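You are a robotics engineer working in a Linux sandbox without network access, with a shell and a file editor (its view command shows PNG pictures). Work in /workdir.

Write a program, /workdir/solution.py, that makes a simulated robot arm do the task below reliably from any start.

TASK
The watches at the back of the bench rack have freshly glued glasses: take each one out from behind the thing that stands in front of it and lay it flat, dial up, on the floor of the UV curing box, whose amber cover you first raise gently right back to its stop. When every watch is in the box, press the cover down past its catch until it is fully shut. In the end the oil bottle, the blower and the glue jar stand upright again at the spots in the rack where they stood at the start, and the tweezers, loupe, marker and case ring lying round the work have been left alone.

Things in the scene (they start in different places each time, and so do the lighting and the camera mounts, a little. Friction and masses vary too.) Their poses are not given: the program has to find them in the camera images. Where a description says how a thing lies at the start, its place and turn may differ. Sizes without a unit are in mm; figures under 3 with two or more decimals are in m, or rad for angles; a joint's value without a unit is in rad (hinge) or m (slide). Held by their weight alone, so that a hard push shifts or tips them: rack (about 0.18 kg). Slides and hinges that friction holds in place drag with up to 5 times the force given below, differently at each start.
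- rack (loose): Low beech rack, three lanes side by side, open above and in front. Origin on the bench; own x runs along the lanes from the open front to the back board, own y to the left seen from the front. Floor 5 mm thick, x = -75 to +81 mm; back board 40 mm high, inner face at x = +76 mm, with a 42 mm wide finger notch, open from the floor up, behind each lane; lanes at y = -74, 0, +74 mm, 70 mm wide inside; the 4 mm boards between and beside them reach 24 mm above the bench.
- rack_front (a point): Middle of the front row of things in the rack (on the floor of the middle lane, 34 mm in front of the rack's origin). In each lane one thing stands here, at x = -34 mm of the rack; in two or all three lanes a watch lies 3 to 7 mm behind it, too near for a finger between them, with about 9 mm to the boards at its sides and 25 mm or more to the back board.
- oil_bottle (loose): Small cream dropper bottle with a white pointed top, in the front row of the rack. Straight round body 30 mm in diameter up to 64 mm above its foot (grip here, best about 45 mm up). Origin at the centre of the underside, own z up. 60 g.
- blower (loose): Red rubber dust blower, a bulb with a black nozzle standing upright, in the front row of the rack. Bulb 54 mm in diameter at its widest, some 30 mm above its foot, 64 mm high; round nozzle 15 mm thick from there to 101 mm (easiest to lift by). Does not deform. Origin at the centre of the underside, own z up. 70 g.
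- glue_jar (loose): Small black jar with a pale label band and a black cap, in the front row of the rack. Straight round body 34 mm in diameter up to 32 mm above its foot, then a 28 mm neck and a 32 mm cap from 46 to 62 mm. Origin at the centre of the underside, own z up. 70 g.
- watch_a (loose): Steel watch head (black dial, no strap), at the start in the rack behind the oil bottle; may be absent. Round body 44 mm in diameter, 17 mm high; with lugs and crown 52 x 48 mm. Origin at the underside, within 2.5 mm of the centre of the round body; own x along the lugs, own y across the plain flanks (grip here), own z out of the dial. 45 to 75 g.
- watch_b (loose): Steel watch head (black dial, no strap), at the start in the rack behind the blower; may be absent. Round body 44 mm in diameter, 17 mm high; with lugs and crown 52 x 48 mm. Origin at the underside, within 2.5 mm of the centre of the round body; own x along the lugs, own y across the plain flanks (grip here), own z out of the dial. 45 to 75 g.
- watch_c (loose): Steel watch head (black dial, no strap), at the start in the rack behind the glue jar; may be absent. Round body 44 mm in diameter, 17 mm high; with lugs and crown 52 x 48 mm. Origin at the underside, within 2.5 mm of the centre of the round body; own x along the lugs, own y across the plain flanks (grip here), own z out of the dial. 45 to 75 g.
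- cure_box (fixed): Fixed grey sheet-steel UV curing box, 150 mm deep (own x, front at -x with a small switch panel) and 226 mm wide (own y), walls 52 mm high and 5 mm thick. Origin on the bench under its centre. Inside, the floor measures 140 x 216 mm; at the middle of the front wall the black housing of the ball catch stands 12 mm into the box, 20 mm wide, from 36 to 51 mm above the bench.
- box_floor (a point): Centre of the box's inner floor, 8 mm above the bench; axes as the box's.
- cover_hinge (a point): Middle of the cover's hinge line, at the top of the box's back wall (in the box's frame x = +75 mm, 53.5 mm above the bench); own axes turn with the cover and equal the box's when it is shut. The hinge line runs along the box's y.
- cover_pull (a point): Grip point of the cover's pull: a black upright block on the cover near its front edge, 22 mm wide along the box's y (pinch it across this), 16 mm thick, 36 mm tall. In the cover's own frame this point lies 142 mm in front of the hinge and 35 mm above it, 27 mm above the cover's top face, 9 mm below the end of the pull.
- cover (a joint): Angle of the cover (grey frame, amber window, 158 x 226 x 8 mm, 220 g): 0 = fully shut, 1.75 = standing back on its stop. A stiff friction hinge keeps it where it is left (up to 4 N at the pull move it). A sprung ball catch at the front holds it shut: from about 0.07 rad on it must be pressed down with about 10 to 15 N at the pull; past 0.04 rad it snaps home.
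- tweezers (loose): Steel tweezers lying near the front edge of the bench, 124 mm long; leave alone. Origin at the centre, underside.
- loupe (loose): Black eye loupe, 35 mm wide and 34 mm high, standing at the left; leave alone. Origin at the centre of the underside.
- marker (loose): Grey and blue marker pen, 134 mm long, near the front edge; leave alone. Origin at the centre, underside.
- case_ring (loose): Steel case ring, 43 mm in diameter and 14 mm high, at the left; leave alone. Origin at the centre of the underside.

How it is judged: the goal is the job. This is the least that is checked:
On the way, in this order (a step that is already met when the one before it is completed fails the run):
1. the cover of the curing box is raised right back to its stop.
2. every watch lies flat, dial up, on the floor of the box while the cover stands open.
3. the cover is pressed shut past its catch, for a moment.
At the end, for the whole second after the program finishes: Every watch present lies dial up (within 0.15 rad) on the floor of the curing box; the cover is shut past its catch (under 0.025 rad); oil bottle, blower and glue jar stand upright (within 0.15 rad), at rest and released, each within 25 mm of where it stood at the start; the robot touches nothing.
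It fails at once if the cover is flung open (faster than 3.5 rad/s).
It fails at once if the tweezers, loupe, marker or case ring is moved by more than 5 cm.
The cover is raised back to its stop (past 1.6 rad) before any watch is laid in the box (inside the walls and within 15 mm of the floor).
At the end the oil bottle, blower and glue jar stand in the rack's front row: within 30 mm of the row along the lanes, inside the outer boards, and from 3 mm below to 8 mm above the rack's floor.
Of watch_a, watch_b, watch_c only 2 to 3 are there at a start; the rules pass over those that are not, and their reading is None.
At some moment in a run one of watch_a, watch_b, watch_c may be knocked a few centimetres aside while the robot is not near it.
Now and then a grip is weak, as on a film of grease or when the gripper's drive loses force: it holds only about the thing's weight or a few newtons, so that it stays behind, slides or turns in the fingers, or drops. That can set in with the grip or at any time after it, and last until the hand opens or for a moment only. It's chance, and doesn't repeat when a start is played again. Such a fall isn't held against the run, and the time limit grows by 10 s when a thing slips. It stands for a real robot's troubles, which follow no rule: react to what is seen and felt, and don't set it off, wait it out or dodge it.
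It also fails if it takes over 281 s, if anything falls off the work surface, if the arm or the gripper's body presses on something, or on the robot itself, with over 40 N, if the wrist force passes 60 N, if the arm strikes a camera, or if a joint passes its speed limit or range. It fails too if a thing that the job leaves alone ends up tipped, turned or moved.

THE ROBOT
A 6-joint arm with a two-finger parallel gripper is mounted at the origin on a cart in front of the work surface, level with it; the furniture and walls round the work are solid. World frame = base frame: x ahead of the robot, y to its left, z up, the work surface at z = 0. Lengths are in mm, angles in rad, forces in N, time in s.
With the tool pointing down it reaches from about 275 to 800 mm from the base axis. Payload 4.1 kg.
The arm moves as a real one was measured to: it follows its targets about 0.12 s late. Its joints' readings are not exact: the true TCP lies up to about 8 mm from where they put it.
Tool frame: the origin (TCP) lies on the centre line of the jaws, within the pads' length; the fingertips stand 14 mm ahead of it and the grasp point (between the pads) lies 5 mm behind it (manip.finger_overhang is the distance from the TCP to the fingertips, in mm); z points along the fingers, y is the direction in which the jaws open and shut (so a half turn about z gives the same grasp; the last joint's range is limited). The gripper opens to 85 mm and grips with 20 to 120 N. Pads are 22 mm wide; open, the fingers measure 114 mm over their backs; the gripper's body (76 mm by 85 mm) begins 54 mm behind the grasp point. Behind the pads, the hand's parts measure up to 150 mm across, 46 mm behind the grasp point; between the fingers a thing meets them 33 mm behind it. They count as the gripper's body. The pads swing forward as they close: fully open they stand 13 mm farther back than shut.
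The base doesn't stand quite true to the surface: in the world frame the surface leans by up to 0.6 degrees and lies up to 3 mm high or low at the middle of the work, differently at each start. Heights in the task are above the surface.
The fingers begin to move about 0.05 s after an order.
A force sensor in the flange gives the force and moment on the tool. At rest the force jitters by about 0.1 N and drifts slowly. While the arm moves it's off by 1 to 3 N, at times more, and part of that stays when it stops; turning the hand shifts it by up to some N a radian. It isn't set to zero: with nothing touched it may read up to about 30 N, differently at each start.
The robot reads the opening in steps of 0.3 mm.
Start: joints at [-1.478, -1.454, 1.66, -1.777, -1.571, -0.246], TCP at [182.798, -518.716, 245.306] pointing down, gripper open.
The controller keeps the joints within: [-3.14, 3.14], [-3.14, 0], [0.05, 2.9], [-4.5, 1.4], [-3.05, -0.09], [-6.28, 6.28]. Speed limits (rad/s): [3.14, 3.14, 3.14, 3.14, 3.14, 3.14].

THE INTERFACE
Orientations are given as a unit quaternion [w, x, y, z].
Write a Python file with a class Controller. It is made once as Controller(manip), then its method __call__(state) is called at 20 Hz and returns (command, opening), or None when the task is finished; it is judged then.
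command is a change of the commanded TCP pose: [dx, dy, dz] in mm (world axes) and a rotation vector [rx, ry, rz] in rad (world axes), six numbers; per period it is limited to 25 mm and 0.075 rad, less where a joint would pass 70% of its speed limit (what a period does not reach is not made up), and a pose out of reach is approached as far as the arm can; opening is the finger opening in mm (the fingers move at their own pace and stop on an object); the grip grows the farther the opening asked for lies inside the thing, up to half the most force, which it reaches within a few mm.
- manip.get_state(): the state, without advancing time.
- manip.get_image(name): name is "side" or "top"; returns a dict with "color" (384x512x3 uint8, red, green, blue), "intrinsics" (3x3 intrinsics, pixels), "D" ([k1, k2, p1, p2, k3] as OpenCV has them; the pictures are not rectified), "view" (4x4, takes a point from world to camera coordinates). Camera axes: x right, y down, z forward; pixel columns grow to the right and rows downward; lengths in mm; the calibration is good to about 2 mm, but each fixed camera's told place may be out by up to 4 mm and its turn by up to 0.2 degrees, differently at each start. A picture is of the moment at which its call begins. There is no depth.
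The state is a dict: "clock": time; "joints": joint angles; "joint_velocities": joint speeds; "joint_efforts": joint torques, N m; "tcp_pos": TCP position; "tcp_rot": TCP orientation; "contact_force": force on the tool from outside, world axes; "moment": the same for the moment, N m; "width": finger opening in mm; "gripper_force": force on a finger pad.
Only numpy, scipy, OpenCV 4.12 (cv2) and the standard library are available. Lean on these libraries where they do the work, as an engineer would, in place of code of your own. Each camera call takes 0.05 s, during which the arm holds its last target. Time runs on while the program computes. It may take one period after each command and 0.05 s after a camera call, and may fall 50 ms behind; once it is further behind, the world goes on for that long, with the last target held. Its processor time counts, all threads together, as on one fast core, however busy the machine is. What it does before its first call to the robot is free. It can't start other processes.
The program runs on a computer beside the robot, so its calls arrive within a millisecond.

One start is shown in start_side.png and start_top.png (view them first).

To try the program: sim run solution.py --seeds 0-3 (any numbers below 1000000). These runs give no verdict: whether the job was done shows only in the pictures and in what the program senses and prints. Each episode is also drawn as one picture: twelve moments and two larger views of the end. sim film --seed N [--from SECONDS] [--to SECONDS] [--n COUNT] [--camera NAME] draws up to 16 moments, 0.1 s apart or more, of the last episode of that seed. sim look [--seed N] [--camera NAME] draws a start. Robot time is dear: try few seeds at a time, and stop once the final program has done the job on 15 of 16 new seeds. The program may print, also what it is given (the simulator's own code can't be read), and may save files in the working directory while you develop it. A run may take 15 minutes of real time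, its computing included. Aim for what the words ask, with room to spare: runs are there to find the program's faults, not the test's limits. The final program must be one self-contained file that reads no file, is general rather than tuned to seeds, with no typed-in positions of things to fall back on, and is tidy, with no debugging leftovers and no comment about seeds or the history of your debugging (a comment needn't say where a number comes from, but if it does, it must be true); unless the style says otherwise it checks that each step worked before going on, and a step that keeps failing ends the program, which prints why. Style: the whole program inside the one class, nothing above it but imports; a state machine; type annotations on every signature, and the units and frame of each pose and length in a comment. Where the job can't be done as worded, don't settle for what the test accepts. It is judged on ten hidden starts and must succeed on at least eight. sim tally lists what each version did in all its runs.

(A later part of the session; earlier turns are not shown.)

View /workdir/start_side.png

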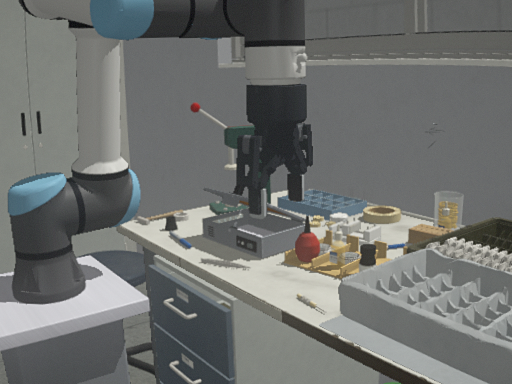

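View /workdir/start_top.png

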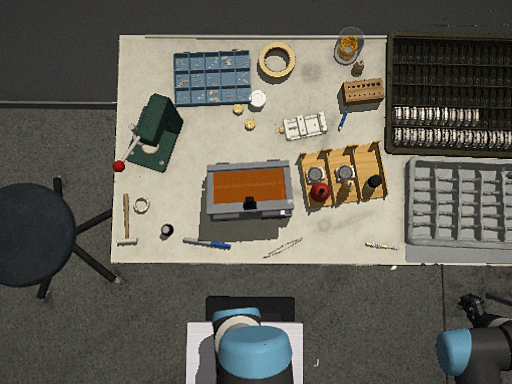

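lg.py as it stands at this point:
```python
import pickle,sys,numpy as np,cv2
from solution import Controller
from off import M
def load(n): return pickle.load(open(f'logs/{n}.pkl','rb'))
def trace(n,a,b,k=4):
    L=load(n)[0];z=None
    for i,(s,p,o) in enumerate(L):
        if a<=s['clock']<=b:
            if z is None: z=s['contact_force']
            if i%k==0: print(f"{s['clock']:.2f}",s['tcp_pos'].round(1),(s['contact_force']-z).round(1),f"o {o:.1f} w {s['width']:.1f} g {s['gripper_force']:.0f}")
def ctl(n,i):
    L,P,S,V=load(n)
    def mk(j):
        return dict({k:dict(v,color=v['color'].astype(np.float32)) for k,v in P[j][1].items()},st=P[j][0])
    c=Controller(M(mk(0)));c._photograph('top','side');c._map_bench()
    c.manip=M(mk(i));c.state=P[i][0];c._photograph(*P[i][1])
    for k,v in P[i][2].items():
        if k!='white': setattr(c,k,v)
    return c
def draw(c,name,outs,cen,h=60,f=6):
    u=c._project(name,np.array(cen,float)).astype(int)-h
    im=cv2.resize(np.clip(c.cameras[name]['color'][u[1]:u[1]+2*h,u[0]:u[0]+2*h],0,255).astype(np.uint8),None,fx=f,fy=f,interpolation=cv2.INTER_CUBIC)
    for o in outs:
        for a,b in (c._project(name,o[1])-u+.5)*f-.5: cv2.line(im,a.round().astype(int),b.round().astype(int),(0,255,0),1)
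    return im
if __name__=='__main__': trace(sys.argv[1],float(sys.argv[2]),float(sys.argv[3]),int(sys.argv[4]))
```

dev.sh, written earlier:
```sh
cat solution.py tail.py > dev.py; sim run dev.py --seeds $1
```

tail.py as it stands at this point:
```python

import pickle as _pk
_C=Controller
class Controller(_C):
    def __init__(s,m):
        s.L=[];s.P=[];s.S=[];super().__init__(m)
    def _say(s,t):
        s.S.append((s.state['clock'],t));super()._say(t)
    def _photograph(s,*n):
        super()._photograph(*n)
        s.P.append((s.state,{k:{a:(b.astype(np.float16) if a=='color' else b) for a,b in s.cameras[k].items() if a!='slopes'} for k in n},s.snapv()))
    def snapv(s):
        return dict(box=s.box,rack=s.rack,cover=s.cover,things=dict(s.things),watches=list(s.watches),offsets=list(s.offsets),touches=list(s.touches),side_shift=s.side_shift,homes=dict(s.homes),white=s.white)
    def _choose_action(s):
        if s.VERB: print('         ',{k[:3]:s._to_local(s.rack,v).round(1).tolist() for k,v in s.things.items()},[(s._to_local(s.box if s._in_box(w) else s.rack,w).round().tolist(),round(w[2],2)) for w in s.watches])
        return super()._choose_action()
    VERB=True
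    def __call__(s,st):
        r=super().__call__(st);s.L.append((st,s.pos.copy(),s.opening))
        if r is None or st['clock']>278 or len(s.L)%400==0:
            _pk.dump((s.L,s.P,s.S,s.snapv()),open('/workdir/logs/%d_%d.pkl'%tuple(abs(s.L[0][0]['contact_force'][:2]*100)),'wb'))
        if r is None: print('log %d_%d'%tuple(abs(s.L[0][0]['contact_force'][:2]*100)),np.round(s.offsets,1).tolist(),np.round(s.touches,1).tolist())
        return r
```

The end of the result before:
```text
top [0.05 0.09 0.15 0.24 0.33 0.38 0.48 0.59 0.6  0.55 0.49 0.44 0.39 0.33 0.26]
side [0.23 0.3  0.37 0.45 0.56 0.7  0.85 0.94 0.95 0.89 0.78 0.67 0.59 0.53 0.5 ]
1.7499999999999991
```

```bash
cd /workdir; sh dev.sh 3
```

```text
seed 3: ran (180.46 s, 1.56 s of it while the program computed)
  peaks (forces smoothed over 0.04 s; joint_speed as a share of its limit): {'wrist_N': 36.71, 'joint_speed': 0.46}
  printed:
       2.6 s  3 watches, cover at 0.38 rad
      11.3 s  raise cover: cover
      29.7 s  cover seen at 1.750 rad
              {'oil': [-32.9, -75.9], 'blo': [-35.0, 0.0], 'glu': [-35.0, 74.0]} [([11.0, -74.0], np.float64(0.01)), ([20.0, -2.0], np.float64(0.05)), ([10.0, 78.0], np.float64(0.04))]
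      29.7 s  park: glue jar
              {'oil': [-33.0, -75.8], 'blo': [-34.9, -0.9], 'glu': [-108.8, 73.1]} [([11.0, -74.0], np.float64(-0.0)), ([3.0, 86.0], np.float64(-0.08)), ([20.0, -3.0], np.float64(0.06))]
      42.8 s  transfer: watch 1
              {'oil': [-33.1, -76.0], 'blo': [-35.0, -1.0], 'glu': [-108.9, 72.9]} [([11.0, -74.0], np.float64(-0.01)), ([20.0, -3.0], np.float64(0.05)), ([2.0, -61.0], np.float64(-0.0))]
      60.2 s  restore: glue jar
              {'oil': [-33.0, -76.0], 'blo': [-35.0, -1.0], 'glu': [-38.0, 73.9]} [([11.0, -74.0], np.float64(-0.01)), ([20.0, -3.0], np.float64(0.05)), ([2.0, -61.0], np.float64(0.01))]
      74.0 s  park: blower
              {'oil': [-33.1, -75.9], 'blo': [-117.0, 1.0], 'glu': [-38.0, 73.9]} [([11.0, -74.0], np.float64(-0.01)), ([20.0, -3.0], np.float64(0.05)), ([2.0, -61.0], np.float64(0.0))]
      84.8 s  transfer: watch 2
              {'oil': [-32.2, -75.9], 'blo': [-117.2, 1.0], 'glu': [-37.1, 74.0]} [([11.0, -74.0], np.float64(0.02)), ([1.0, 3.0], np.float64(-0.26)), ([2.0, -61.0], np.float64(0.01))]
     101.4 s  restore: blower
              {'oil': [-32.2, -75.9], 'blo': [-36.9, -1.1], 'glu': [-37.1, 73.9]} [([1.0, 3.0], np.float64(-0.27)), ([11.0, -74.0], np.float64(0.01)), ([2.0, -61.0], np.float64(0.02))]
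     114.8 s  park: oil bottle
              {'oil': [-108.0, -75.9], 'blo': [-37.0, -1.0], 'glu': [-37.1, 74.0]} [([1.0, 3.0], np.float64(-0.25)), ([11.0, -74.0], np.float64(0.01)), ([2.0, -61.0], np.float64(0.03))]
     125.6 s  transfer: watch 3
              {'oil': [-108.3, -75.8], 'blo': [-37.2, -1.0], 'glu': [-37.2, 74.1]} [([1.0, 3.0], np.float64(-0.27)), ([1.0, 67.0], np.float64(0.18)), ([2.0, -61.0], np.float64(0.01))]
     141.3 s  restore: oil bottle
              {'oil': [-35.0, -76.0], 'blo': [-37.2, -0.9], 'glu': [-37.2, 74.1]} [([1.0, 3.0], np.float64(-0.26)), ([2.0, -61.0], np.float64(-0.01)), ([1.0, 67.0], np.float64(0.18))]
     154.7 s  shut cover: cover
     178.7 s  cover seen at -0.010 rad
              {'oil': [-35.0, -76.0], 'blo': [-37.1, -0.9], 'glu': [-37.2, 74.1]} [([1.0, 3.0], np.float64(-0.26)), ([2.0, -61.0], np.float64(-0.01)), ([1.0, 67.0], np.float64(0.18))]
     178.7 s  done: the watches are in the shut box and the front row is back in place
    log 310_14 [[-226.8, 2.5, 2.0], [45.1, 4.6, 0.7]] [[396.0, 49.0, 1.2], [530.6, 132.7, 4.1], [545.6, 42.7, 4.0], [534.0, -27.0, 3.5]]
seed 3 drawn, picture: /workdir/pics/film_19_3.png
1 run
```

```bash
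cd /workdir; python3 lg.py 310_14 160 177 6; cat > mos.py <<'E'
from lg import *
n=sys.argv[1];P=load(n)[1];T=[]
I=[int(a) for a in sys.argv[2:]] or range(3,len(P))
for i in I:
    c=ctl(n,i);o=np.clip(c._rectify((350,690,-400,220),20)*190,0,255).astype(np.uint8)
    W=c._find_watches(3)
    for w in W:
        u=np.array([220-w[1],690-w[0]]);d=np.array([-np.sin(w[2]),-np.cos(w[2])])
        for s in(-1,1): cv2.line(o,(u+s*24*d).astype(int),(u+s*36*d).astype(int),(0,255,0),2)
    t=f'{i} {P[i][0]["clock"]:.0f}s '+' '.join('%.2f'%c._find_thing(k,v,45)[1] for k,v in c.things.items())
    cv2.putText(o,t,(5,18),0,.6,(0,0,255),2);T.append(o)
while len(T)%3:T.append(T[0]*0)
cv2.imwrite('z.png',np.vstack([np.hstack(T[i:i+3]) for i in range(0,len(T),3)])[...,::-1])
E
python3 mos.py 310_14
```

View /workdir/z.png

View /workdir/pics/film_19_3.png

```text
160.23 [ 687.4 -224.8  203.7] [-1.3 -0.   0.1] o 48.0 w 48.1 g 0
160.53 [ 687.4 -224.8  199.5] [-0.9  0.2 -0.3] o 48.0 w 48.1 g 0
160.83 [ 687.4 -224.8  195.9] [-1.1 -0.2 -0.2] o 48.0 w 48.1 g 0
161.13 [ 687.4 -224.8  195.8] [-1.4 -0.1  0.3] o 48.0 w 48.1 g 0
161.43 [ 687.4 -224.8  195.8] [-0.5 -0.1  0.1] o 39.0 w 45.2 g 0
161.73 [ 687.4 -224.8  195.8] [-1.1  0.2  0.1] o 32.5 w 33.9 g 0
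162.03 [ 687.4 -224.9  195.8] [-0.9  0.3  0.7] o 28.3 w 29.8 g 0
162.33 [ 687.4 -224.8  195.8] [-1.2  0.   0.2] o 24.1 w 25.4 g 0
162.63 [ 687.4 -224.9  195.9] [-1.6 -0.8  0.8] o 19.9 w 21.6 g 17
163.02 [ 687.4 -225.   196. ] [-2.  -0.3  1.9] o 15.7 w 20.8 g 59
163.32 [ 687.4 -225.   196. ] [-2.2 -0.5  2.1] o 15.0 w 20.8 g 59
163.62 [ 686.  -225.   196.6] [ 6.5 -2.2 -3.3] o 15.0 w 20.8 g 59
163.92 [ 678.  -225.1  199.6] [ 9.9 -2.7 -6.6] o 15.0 w 20.6 g 59
164.22 [ 664.3 -225.2  203.7] [ 9.  -3.1 -8.1] o 15.0 w 20.6 g 59
164.52 [ 649.6 -225.3  206.6] [11.1 -3.  -7.9] o 15.0 w 20.6 g 59
164.82 [ 634.8 -225.5  208.1] [10.5 -2.5 -6.5] o 15.0 w 20.6 g 59
165.12 [ 619.9 -225.6  208. ] [11.1 -4.  -4.2] o 15.0 w 20.6 g 59
165.42 [ 605.1 -225.7  206.5] [10.8 -2.7 -2.1] o 15.0 w 20.6 g 59
165.72 [ 590.6 -225.9  203.6] [10.  -2.4  0. ] o 15.0 w 20.6 g 60
166.02 [ 576.4 -226.   199.2] [ 9.9 -2.7  3.3] o 15.0 w 20.6 g 60
166.32 [ 562.7 -226.2  193.4] [ 7.6 -1.8  6.4] o 15.0 w 20.6 g 61
166.62 [ 549.6 -226.3  186.2] [ 6.6 -2.   9.3] o 15.0 w 20.6 g 62
166.92 [ 537.2 -226.4  177.8] [ 4.7 -1.  10.7] o 15.0 w 20.6 g 62
167.22 [ 525.7 -226.6  168.1] [ 2.2 -1.  13.4] o 15.0 w 20.6 g 63
167.52 [ 515.2 -226.7  157.3] [ 0.7 -1.4 13.7] o 15.0 w 20.6 g 63
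167.82 [ 505.8 -226.8  145.5] [-1.6 -1.7 14.4] o 15.0 w 20.6 g 64
168.12 [ 497.6 -226.9  132.7] [-2.8 -1.4 14.4] o 15.0 w 20.6 g 64
168.42 [ 491.9 -227.   121.8] [-2.7 -1.9 13.3] o 15.0 w 20.6 g 65
168.72 [ 489.5 -227.1  116.5] [-2.  -2.2 12.3] o 15.0 w 20.6 g 65
169.02 [ 488.5 -227.1  114.2] [-1.3 -1.7 11.4] o 15.0 w 20.6 g 65
169.32 [ 488.  -227.1  112.9] [ 0.1 -1.6 11.2] o 15.0 w 20.6 g 65
169.62 [ 487.6 -227.1  111.8] [ 0.4 -1.2 11. ] o 15.0 w 20.6 g 65
169.92 [ 487.1 -227.1  110.7] [ 0.9 -0.6 10.4] o 15.0 w 20.6 g 65
170.22 [ 486.7 -227.2  109.6] [ 1.1 -1.1 11.4] o 15.0 w 20.6 g 65
170.52 [ 486.3 -227.2  108.4] [ 0.4 -0.6 10.7] o 15.0 w 20.6 g 65
170.82 [ 485.9 -227.2  107.3] [ 0.7 -0.6 11.1] o 15.0 w 20.6 g 65
171.12 [ 485.5 -227.2  106.2] [ 0.8 -1.1 11.5] o 15.0 w 20.6 g 65
171.42 [ 485.1 -227.2  105. ] [ 0.4 -0.8 10.5] o 15.0 w 20.6 g 65
171.72 [ 484.7 -227.2  103.9] [-0.7 -0.2 11.1] o 15.0 w 20.6 g 65
172.02 [ 484.3 -227.2  102.7] [-0.  -0.3 11.2] o 15.0 w 20.6 g 65
172.32 [ 484.  -227.2  101.6] [ 0.2  0.1 10.5] o 15.0 w 20.6 g 65
172.62 [ 483.7 -227.3  100.8] [-1.3  2.1 16.9] o 15.0 w 20.6 g 66
172.92 [ 483.4 -227.3   99.7] [ 0.1  0.6 16.1] o 15.0 w 20.6 g 66
173.22 [ 483.  -227.3   98.5] [ 0.6  0.4 14.2] o 15.0 w 20.6 g 66
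173.52 [ 482.6 -227.2   97.3] [ 1.3 -0.5 13. ] o 15.0 w 20.6 g 66
173.82 [ 482.3 -227.2   96. ] [ 1.3 -0.9 12.1] o 15.0 w 20.6 g 66
174.12 [ 482.  -227.3   94.7] [ 1.4 -1.5 10.5] o 15.0 w 20.6 g 65
174.42 [ 481.6 -227.3   93.4] [ 0.5 -1.2  9.6] o 15.0 w 20.6 g 65
174.72 [ 481.3 -227.3   92.1] [ 1.  -0.8  8.4] o 15.0 w 20.6 g 65
175.02 [ 481.1 -227.3   91. ] [-1.4  0.4 13. ] o 15.0 w 20.6 g 66
175.32 [ 481.1 -227.4   90.7] [-5.8  4.3 27.4] o 15.0 w 20.6 g 68
175.62 [ 481.  -227.3   90.5] [-3.7  4.1 29.4] o 15.0 w 20.6 g 68
175.92 [ 480.1 -226.9   89.5] [-1.6 -0.3 -0.9] o 30.0 w 23.9 g 0
176.22 [ 479.6 -226.6   88.4] [-0.8 -0.   0.1] o 48.0 w 41.9 g 0
176.52 [ 479.5 -226.6   88.5] [-1.   0.  -0.7] o 48.0 w 48.1 g 0
176.82 [ 479.6 -226.6  120.6] [-0.9 -0.6 -1. ] o 48.0 w 48.1 g 0
```

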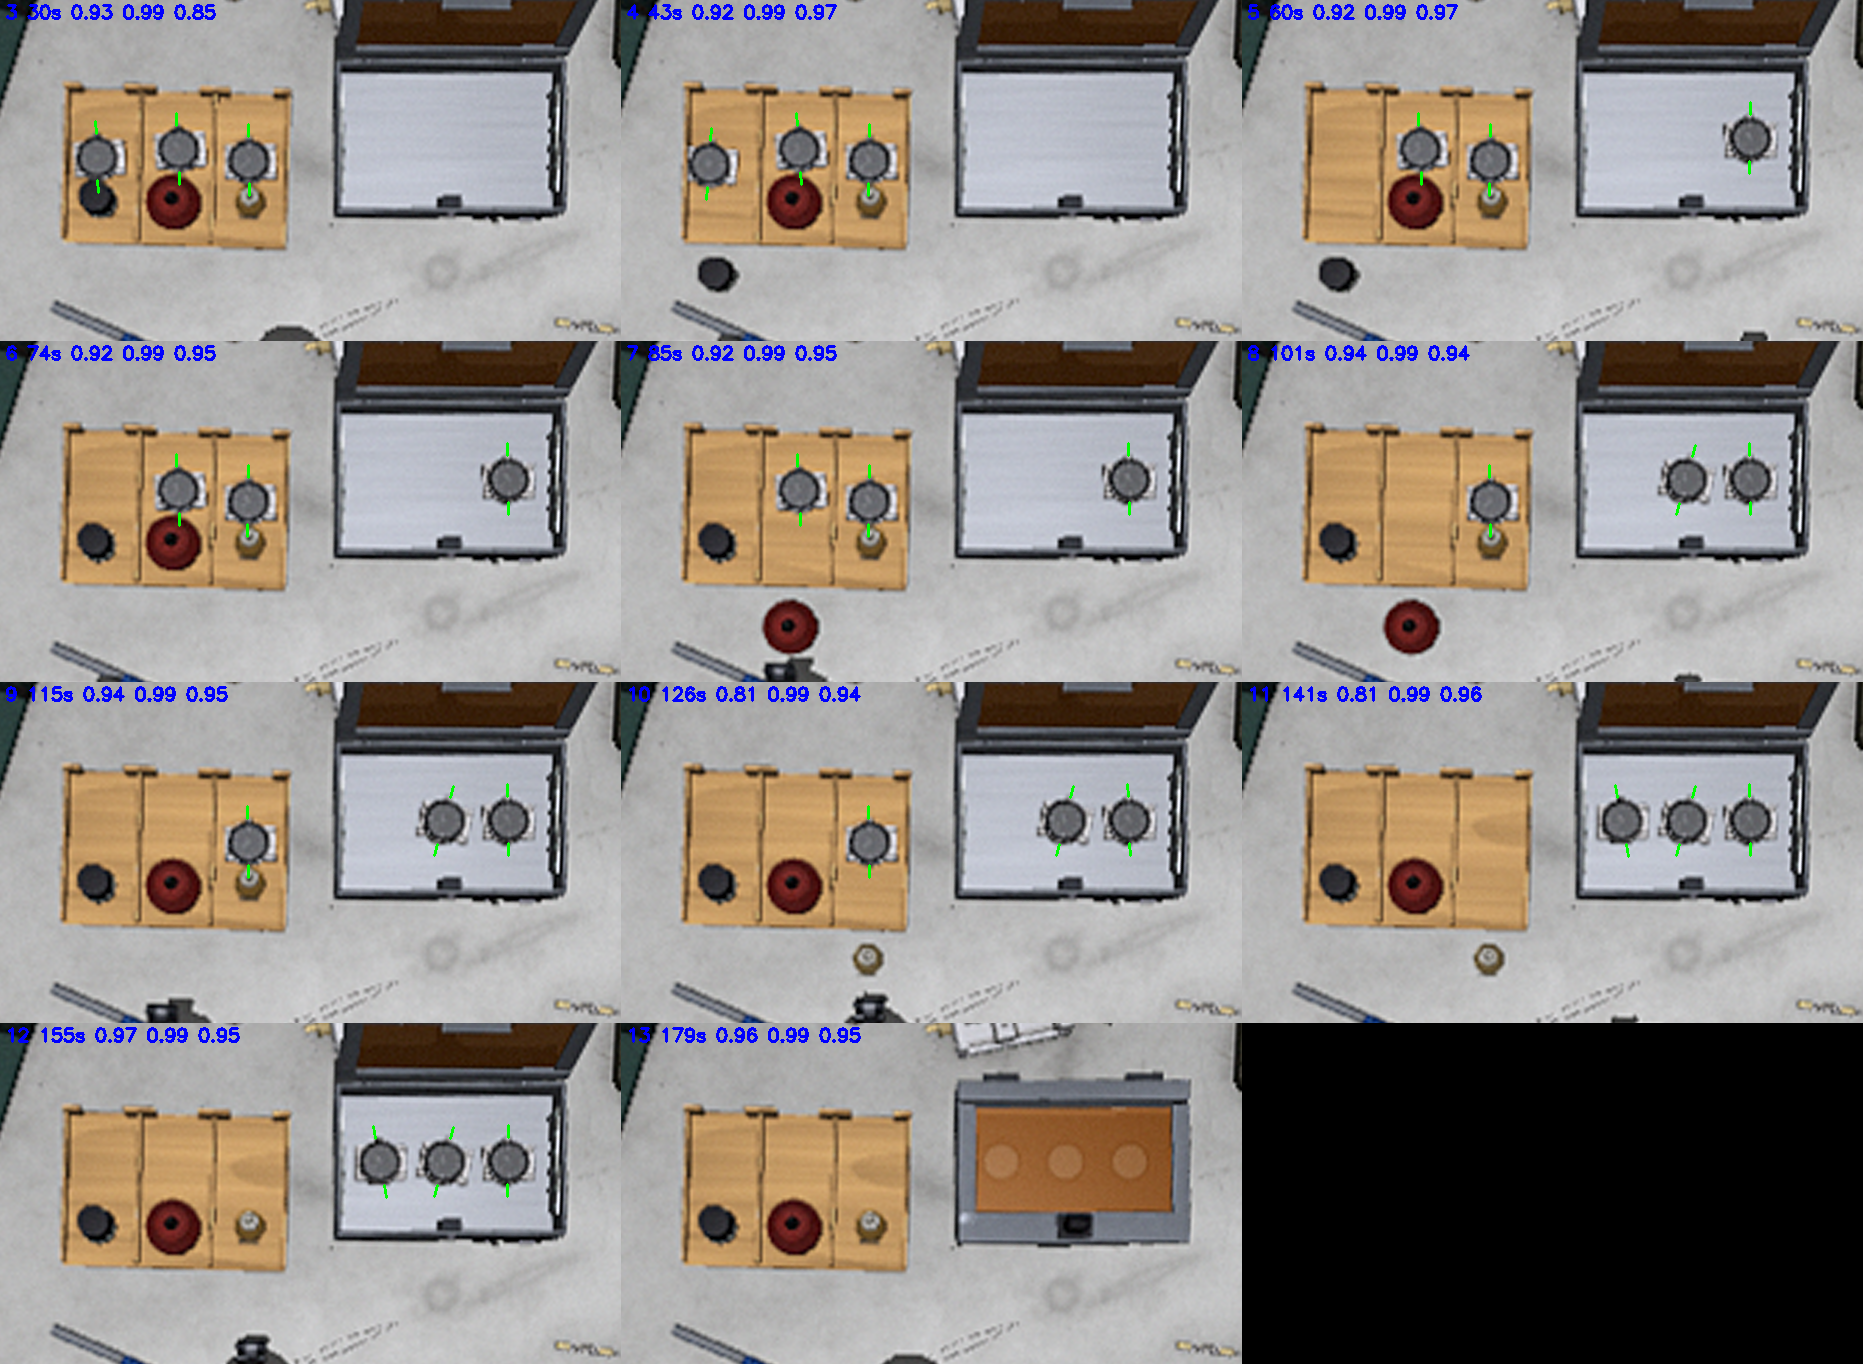

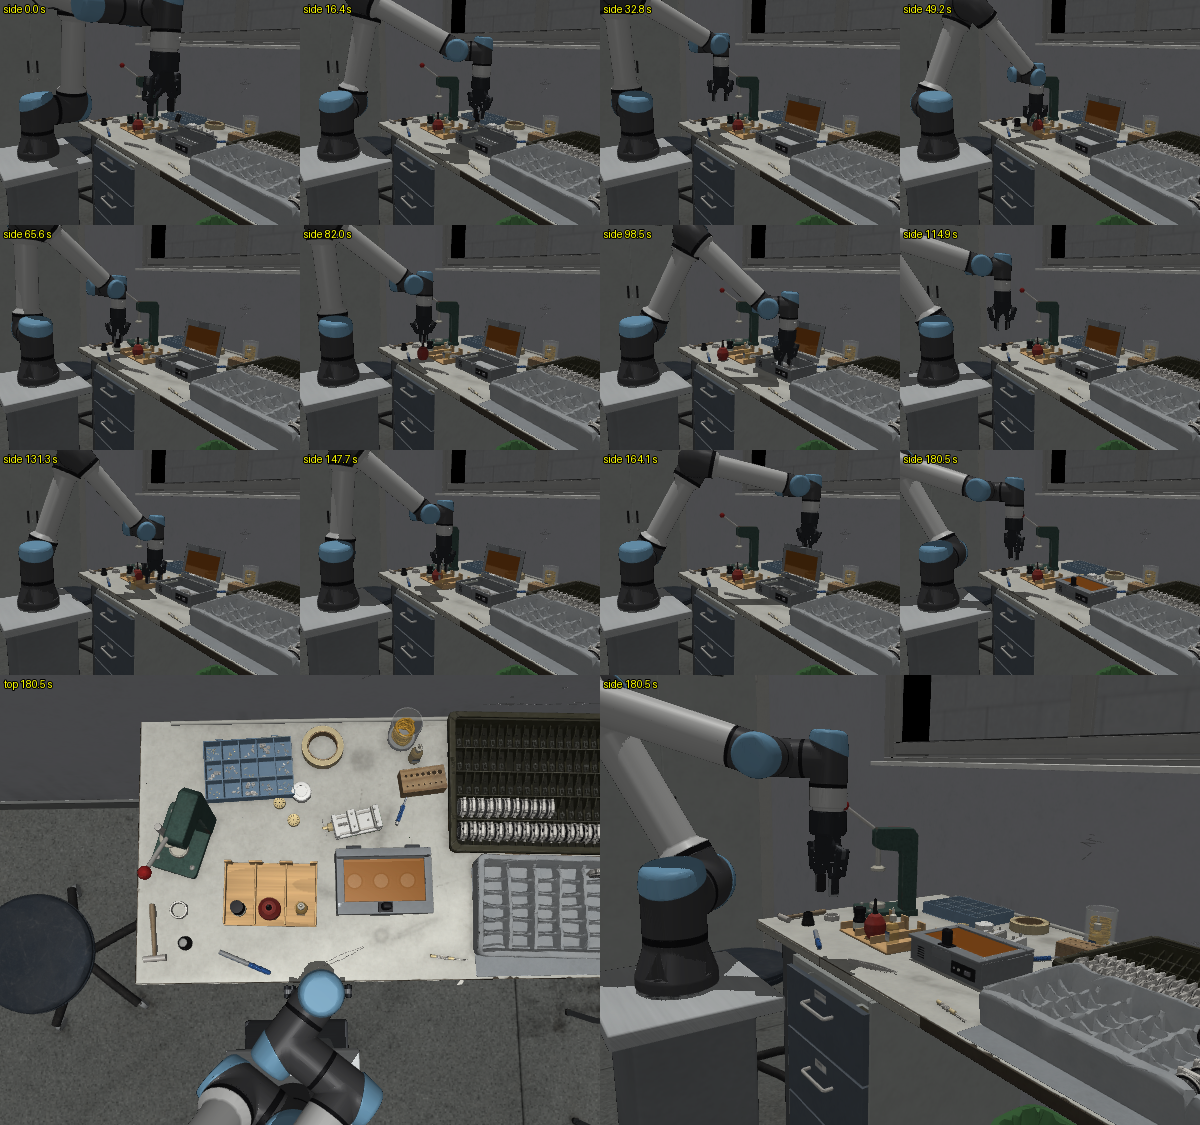

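```bash
cd /workdir; sed -i 's/round(w\[2\],2))/round(float(w[2]),2))/' tail.py; sh dev.sh 5-8
```

```text
seed 5: ran (122.48 s, 0.83 s of it while the program computed)
  peaks (forces smoothed over 0.04 s; joint_speed as a share of its limit): {'wrist_N': 29.78, 'joint_speed': 0.44}
  printed:
       2.6 s  2 watches, cover at 0.61 rad
      11.3 s  raise cover: cover
      28.2 s  cover seen at 1.765 rad
              {'oil': [-34.4, 2.3], 'blo': [-36.4, -71.2], 'glu': [-32.0, 77.7]} [([20.0, -72.0], 0.23), ([8.0, 5.0], 0.1)]
      28.2 s  park: blower
              {'oil': [-34.4, 2.2], 'blo': [-116.7, -70.4], 'glu': [-32.0, 77.6]} [([20.0, -72.0], 0.23), ([8.0, 5.0], 0.1)]
      41.0 s  transfer: watch 1
              {'oil': [-34.5, 2.4], 'blo': [-116.9, -70.1], 'glu': [-32.0, 77.8]} [([21.0, -40.0], 0.14), ([8.0, 5.0], 0.1)]
      59.3 s  restore: blower
              {'oil': [-34.5, 2.4], 'blo': [-38.6, -71.7], 'glu': [-32.0, 77.8]} [([21.0, -40.0], 0.09), ([8.0, 5.0], 0.1)]
      73.3 s  park: oil bottle
              {'oil': [-87.8, 12.0], 'blo': [-38.6, -71.8], 'glu': [-32.0, 77.8]} [([21.0, -40.0], 0.12), ([8.0, 5.0], 0.1)]
      84.3 s  transfer: watch 2
              {'oil': [-88.0, 12.2], 'blo': [-38.7, -71.6], 'glu': [-32.2, 77.9]} [([21.0, -40.0], 0.13), ([1.0, 21.0], -0.35)]
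     102.3 s  restore: oil bottle
     105.7 s  the fingers landed on the oil bottle
              {'oil': [-88.0, 12.1], 'blo': [-38.7, -71.6], 'glu': [-32.2, 77.9]} [([21.0, -40.0], 0.11), ([1.0, 21.0], -0.38)]
     107.3 s  restore: oil bottle (try 2)
     110.2 s  the fingers landed on the oil bottle
              {'oil': [-88.0, 12.1], 'blo': [-38.7, -71.6], 'glu': [-32.2, 77.9]} [([21.0, -40.0], 0.1), ([1.0, 21.0], -0.39)]
     111.9 s  restore: oil bottle (try 3)
     114.8 s  the fingers landed on the oil bottle
              {'oil': [-88.0, 12.1], 'blo': [-38.7, -71.6], 'glu': [-32.2, 77.9]} [([21.0, -40.0], 0.14), ([1.0, 21.0], -0.36)]
     116.4 s  restore: oil bottle (try 4)
     119.3 s  the fingers landed on the oil bottle
              {'oil': [-88.0, 12.1], 'blo': [-38.7, -71.6], 'glu': [-32.2, 77.9]} [([21.0, -40.0], 0.14), ([1.0, 21.0], -0.4)]
     121.0 s  stopped: the oil bottle is not back in its place after 4 tries
    log 133_751 [[-162.7, 4.6, -2.7], [115.6, 4.4, -2.1]] [[434.8, -195.1, 2.5], [597.6, -229.7, 3.3], [566.6, -158.7, 3.5]]
seed 6: ran (167.52 s, 1.07 s of it while the program computed)
  peaks (forces smoothed over 0.04 s; joint_speed as a share of its limit): {'wrist_N': 20.66, 'joint_speed': 0.42}
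  printed:
       2.6 s  3 watches, cover at 0.45 rad
      10.3 s  raise cover: cover
      27.8 s  cover seen at 1.770 rad
              {'oil': [-36.2, -75.1], 'blo': [-32.2, 76.2], 'glu': [-36.5, 3.8]} [([7.0, -61.0], -0.11), ([24.0, 77.0], 0.01), ([8.0, 5.0], -0.1)]
      27.8 s  park: blower
              {'oil': [-36.2, -75.2], 'blo': [-117.0, 77.1], 'glu': [-37.5, 3.7]} [([7.0, -61.0], -0.11), ([24.0, 77.0], 0.01), ([8.0, 5.0], -0.1)]
      40.7 s  transfer: watch 1
              {'oil': [-36.2, -75.2], 'blo': [-117.2, 78.0], 'glu': [-36.5, 3.8]} [([7.0, -61.0], -0.09), ([2.0, 62.0], -1.37), ([8.0, 5.0], -0.13)]
      57.4 s  restore: blower
              {'oil': [-36.2, -75.2], 'blo': [-34.2, 76.1], 'glu': [-36.5, 3.8]} [([7.0, -61.0], -0.09), ([2.0, 62.0], -1.41), ([8.0, 5.0], -0.14)]
      70.9 s  park: glue jar
              {'oil': [-36.2, -75.2], 'blo': [-34.2, 76.0], 'glu': [-109.1, 5.6]} [([7.0, -61.0], -0.11), ([2.0, 62.0], -1.4), ([8.0, 5.0], -0.14)]
      81.7 s  transfer: watch 2
              {'oil': [-36.3, -75.1], 'blo': [-34.4, 76.1], 'glu': [-109.3, 5.7]} [([2.0, -5.0], -1.4), ([7.0, -61.0], -0.12), ([2.0, 62.0], -1.38)]
      98.7 s  restore: glue jar
              {'oil': [-36.3, -75.2], 'blo': [-34.4, 76.0], 'glu': [-40.3, 3.4]} [([2.0, -5.0], -1.4), ([7.0, -61.0], -0.11), ([2.0, 62.0], -1.39)]
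     112.2 s  park: oil bottle
              {'oil': [-90.3, -57.9], 'blo': [-34.4, 76.1], 'glu': [-40.3, 3.5]} [([2.0, -5.0], -1.4), ([7.0, -61.0], -0.11), ([2.0, 62.0], -1.41)]
     123.0 s  transfer: watch 3
              {'oil': [-90.4, -57.9], 'blo': [-34.4, 76.1], 'glu': [-39.3, 3.6]} [([2.0, -5.0], -1.39), ([2.0, 62.0], -1.39), ([3.0, -70.0], 1.38)]
     139.9 s  restore: oil bottle
     144.4 s  bad grip: 21.1 mm instead of 30 mm
              {'oil': [-90.2, -47.7], 'blo': [-34.4, 76.1], 'glu': [-39.4, 3.6]} [([2.0, -5.0], -1.39), ([2.0, 62.0], -1.38), ([3.0, -70.0], 1.41)]
     146.7 s  restore: oil bottle (try 2)
     150.8 s  bad grip: 21.1 mm instead of 30 mm
              {'oil': [-90.2, -47.7], 'blo': [-34.4, 76.1], 'glu': [-39.4, 3.6]} [([2.0, -5.0], -1.39), ([2.0, 62.0], -1.41), ([3.0, -70.0], 1.43)]
     153.1 s  restore: oil bottle (try 3)
     157.2 s  bad grip: 21.1 mm instead of 30 mm
              {'oil': [-90.3, -47.7], 'blo': [-34.4, 76.1], 'glu': [-39.4, 3.6]} [([3.0, -70.0], 1.48), ([2.0, -5.0], -1.37), ([2.0, 62.0], -1.4)]
     159.5 s  restore: oil bottle (try 4)
     163.6 s  bad grip: 21.1 mm instead of 30 mm
              {'oil': [-90.2, -47.7], 'blo': [-34.4, 76.2], 'glu': [-39.4, 3.6]} [([2.0, -5.0], -1.4), ([3.0, -70.0], 1.34), ([2.0, 62.0], -1.41)]
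     166.0 s  stopped: the oil bottle is not back in its place after 4 tries
    log 322_865 [[-268.7, 1.3, 1.9], [6.0, 2.7, -1.8]] [[398.6, -258.7, 7.6], [554.7, -192.2, 7.1], [533.3, -261.2, 7.2], [527.3, -327.1, 7.3]]
seed 7: ran (85.99 s, 0.94 s of it while the program computed)
  peaks (forces smoothed over 0.04 s; joint_speed as a share of its limit): {'wrist_N': 24.1, 'joint_speed': 0.38}
  printed:
       2.6 s  3 watches, cover at 0.41 rad
      10.7 s  raise cover: cover
      31.3 s  cover seen at 1.765 rad
              {'oil': [-37.0, -73.5], 'blo': [-43.2, 72.5], 'glu': [-34.8, 1.2]} [([13.0, -1.0], -0.06), ([5.0, -68.0], 0.21), ([3.0, 67.0], 0.13)]
      31.3 s  park: glue jar
              {'oil': [-37.0, -73.5], 'blo': [-47.3, 72.2], 'glu': [-106.8, 2.0]} [([13.0, -1.0], -0.06), ([5.0, -68.0], 0.21), ([1.0, 67.0], 0.14)]
      43.6 s  transfer: watch 1
              {'oil': [-37.1, -73.4], 'blo': [-47.4, 72.3], 'glu': [-106.9, 2.2]} [([4.0, -58.0], 0.08), ([5.0, -68.0], 0.2), ([1.0, 67.0], 0.15)]
      62.0 s  transfer: watch 2
      67.1 s  the fingers did not reach the floor beside the watch
              {'oil': [-37.0, -73.4], 'blo': [-47.4, 72.2], 'glu': [-106.9, 2.1]} [([4.0, -58.0], 0.08), ([5.0, -68.0], 0.19), ([1.0, 67.0], 0.15)]
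      68.9 s  transfer: watch 2 (try 2)
      72.2 s  the fingers did not reach the floor beside the watch
              {'oil': [-37.1, -73.4], 'blo': [-47.4, 72.2], 'glu': [-106.9, 2.1]} [([4.0, -58.0], 0.08), ([5.0, -68.0], 0.2), ([1.0, 67.0], 0.15)]
      74.0 s  transfer: watch 2 (try 3)
      77.4 s  the fingers did not reach the floor beside the watch
              {'oil': [-37.0, -73.5], 'blo': [-47.4, 72.2], 'glu': [-106.9, 2.1]} [([4.0, -58.0], 0.08), ([5.0, -68.0], 0.2), ([1.0, 67.0], 0.14)]
      79.2 s  transfer: watch 2 (try 4)
      82.7 s  the fingers did not reach the floor beside the watch
              {'oil': [-37.0, -73.4], 'blo': [-47.4, 72.3], 'glu': [-106.9, 2.1]} [([4.0, -58.0], 0.08), ([5.0, -68.0], 0.19), ([1.0, 67.0], 0.15)]
      84.5 s  stopped: a watch is not in the box after 4 tries
    log 183_606 [[-288.5, 1.9, 1.0], [14.1, 3.0, -3.8]] [[387.3, -6.1, 5.4], [527.0, 11.2, 7.3]]
seed 8: ran (127.53 s, 0.63 s of it while the program computed)
  peaks (forces smoothed over 0.04 s; joint_speed as a share of its limit): {'wrist_N': 23.83, 'joint_speed': 0.48}
  printed:
       2.6 s  2 watches, cover at 0.74 rad
      11.1 s  raise cover: cover
      28.6 s  cover seen at 1.765 rad
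              {'oil': [-35.2, 77.3], 'blo': [-34.7, 1.2], 'glu': [-37.9, -67.2]} [([13.0, -60.0], 0.38), ([6.0, 76.0], 0.1)]
      28.6 s  park: glue jar
              {'oil': [-35.2, 77.3], 'blo': [-34.7, 1.2], 'glu': [-106.5, -82.6]} [([13.0, -60.0], 0.37), ([6.0, 76.0], 0.1)]
      41.2 s  transfer: watch 1
              {'oil': [-35.2, 77.5], 'blo': [-33.9, 1.2], 'glu': [-106.7, -82.3]} [([1.0, -6.0], 0.01), ([6.0, 76.0], 0.14)]
      59.4 s  restore: glue jar
              {'oil': [-35.2, 77.6], 'blo': [-33.9, 1.2], 'glu': [-37.0, -73.4]} [([1.0, -6.0], 0.02), ([6.0, 76.0], 0.14)]
      73.4 s  park: oil bottle
              {'oil': [-85.7, 94.1], 'blo': [-34.8, 1.4], 'glu': [-36.9, -73.5]} [([6.0, 76.0], 0.13), ([1.0, -6.0], -0.0)]
      84.2 s  transfer: watch 2
              {'oil': [-85.9, 94.0], 'blo': [-34.0, 1.2], 'glu': [-36.9, -73.5]} [([1.0, -6.0], 0.0), ([1.0, -77.0], -0.14)]
     100.7 s  restore: oil bottle
     105.0 s  bad grip: 21.1 mm instead of 30 mm
              {'oil': [-85.9, 100.1], 'blo': [-34.0, 1.2], 'glu': [-37.0, -73.5]} [([1.0, -6.0], 0.02), ([1.0, -77.0], -0.14)]
     107.2 s  restore: oil bottle (try 2)
     111.2 s  bad grip: 21.1 mm instead of 30 mm
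              {'oil': [-85.9, 100.1], 'blo': [-34.0, 1.2], 'glu': [-37.0, -73.5]} [([1.0, -6.0], 0.06), ([1.0, -77.0], -0.14)]
     113.5 s  restore: oil bottle (try 3)
     117.5 s  bad grip: 21.1 mm instead of 30 mm
              {'oil': [-85.9, 100.1], 'blo': [-34.0, 1.2], 'glu': [-37.0, -73.5]} [([1.0, -6.0], 0.02), ([1.0, -77.0], -0.15)]
     119.8 s  restore: oil bottle (try 4)
     123.7 s  bad grip: 21.1 mm instead of 30 mm
              {'oil': [-85.9, 100.1], 'blo': [-34.0, 1.2], 'glu': [-37.0, -73.5]} [([1.0, -6.0], 0.0), ([1.0, -77.0], -0.16)]
     126.0 s  stopped: the oil bottle is not back in its place after 4 tries
    log 20_11 [[-290.3, 4.1, 1.4], [96.5, 4.5, -1.3]] [[385.5, -302.3, 5.2], [538.1, -344.6, 5.5], [507.2, -212.1, 5.0]]
seed 5 drawn, picture: /workdir/pics/film_23_5.png
seed 6 drawn, picture: /workdir/pics/film_23_6.png
seed 7 drawn, picture: /workdir/pics/film_23_7.png
seed 8 drawn, picture: /workdir/pics/film_23_8.png
4 run
```

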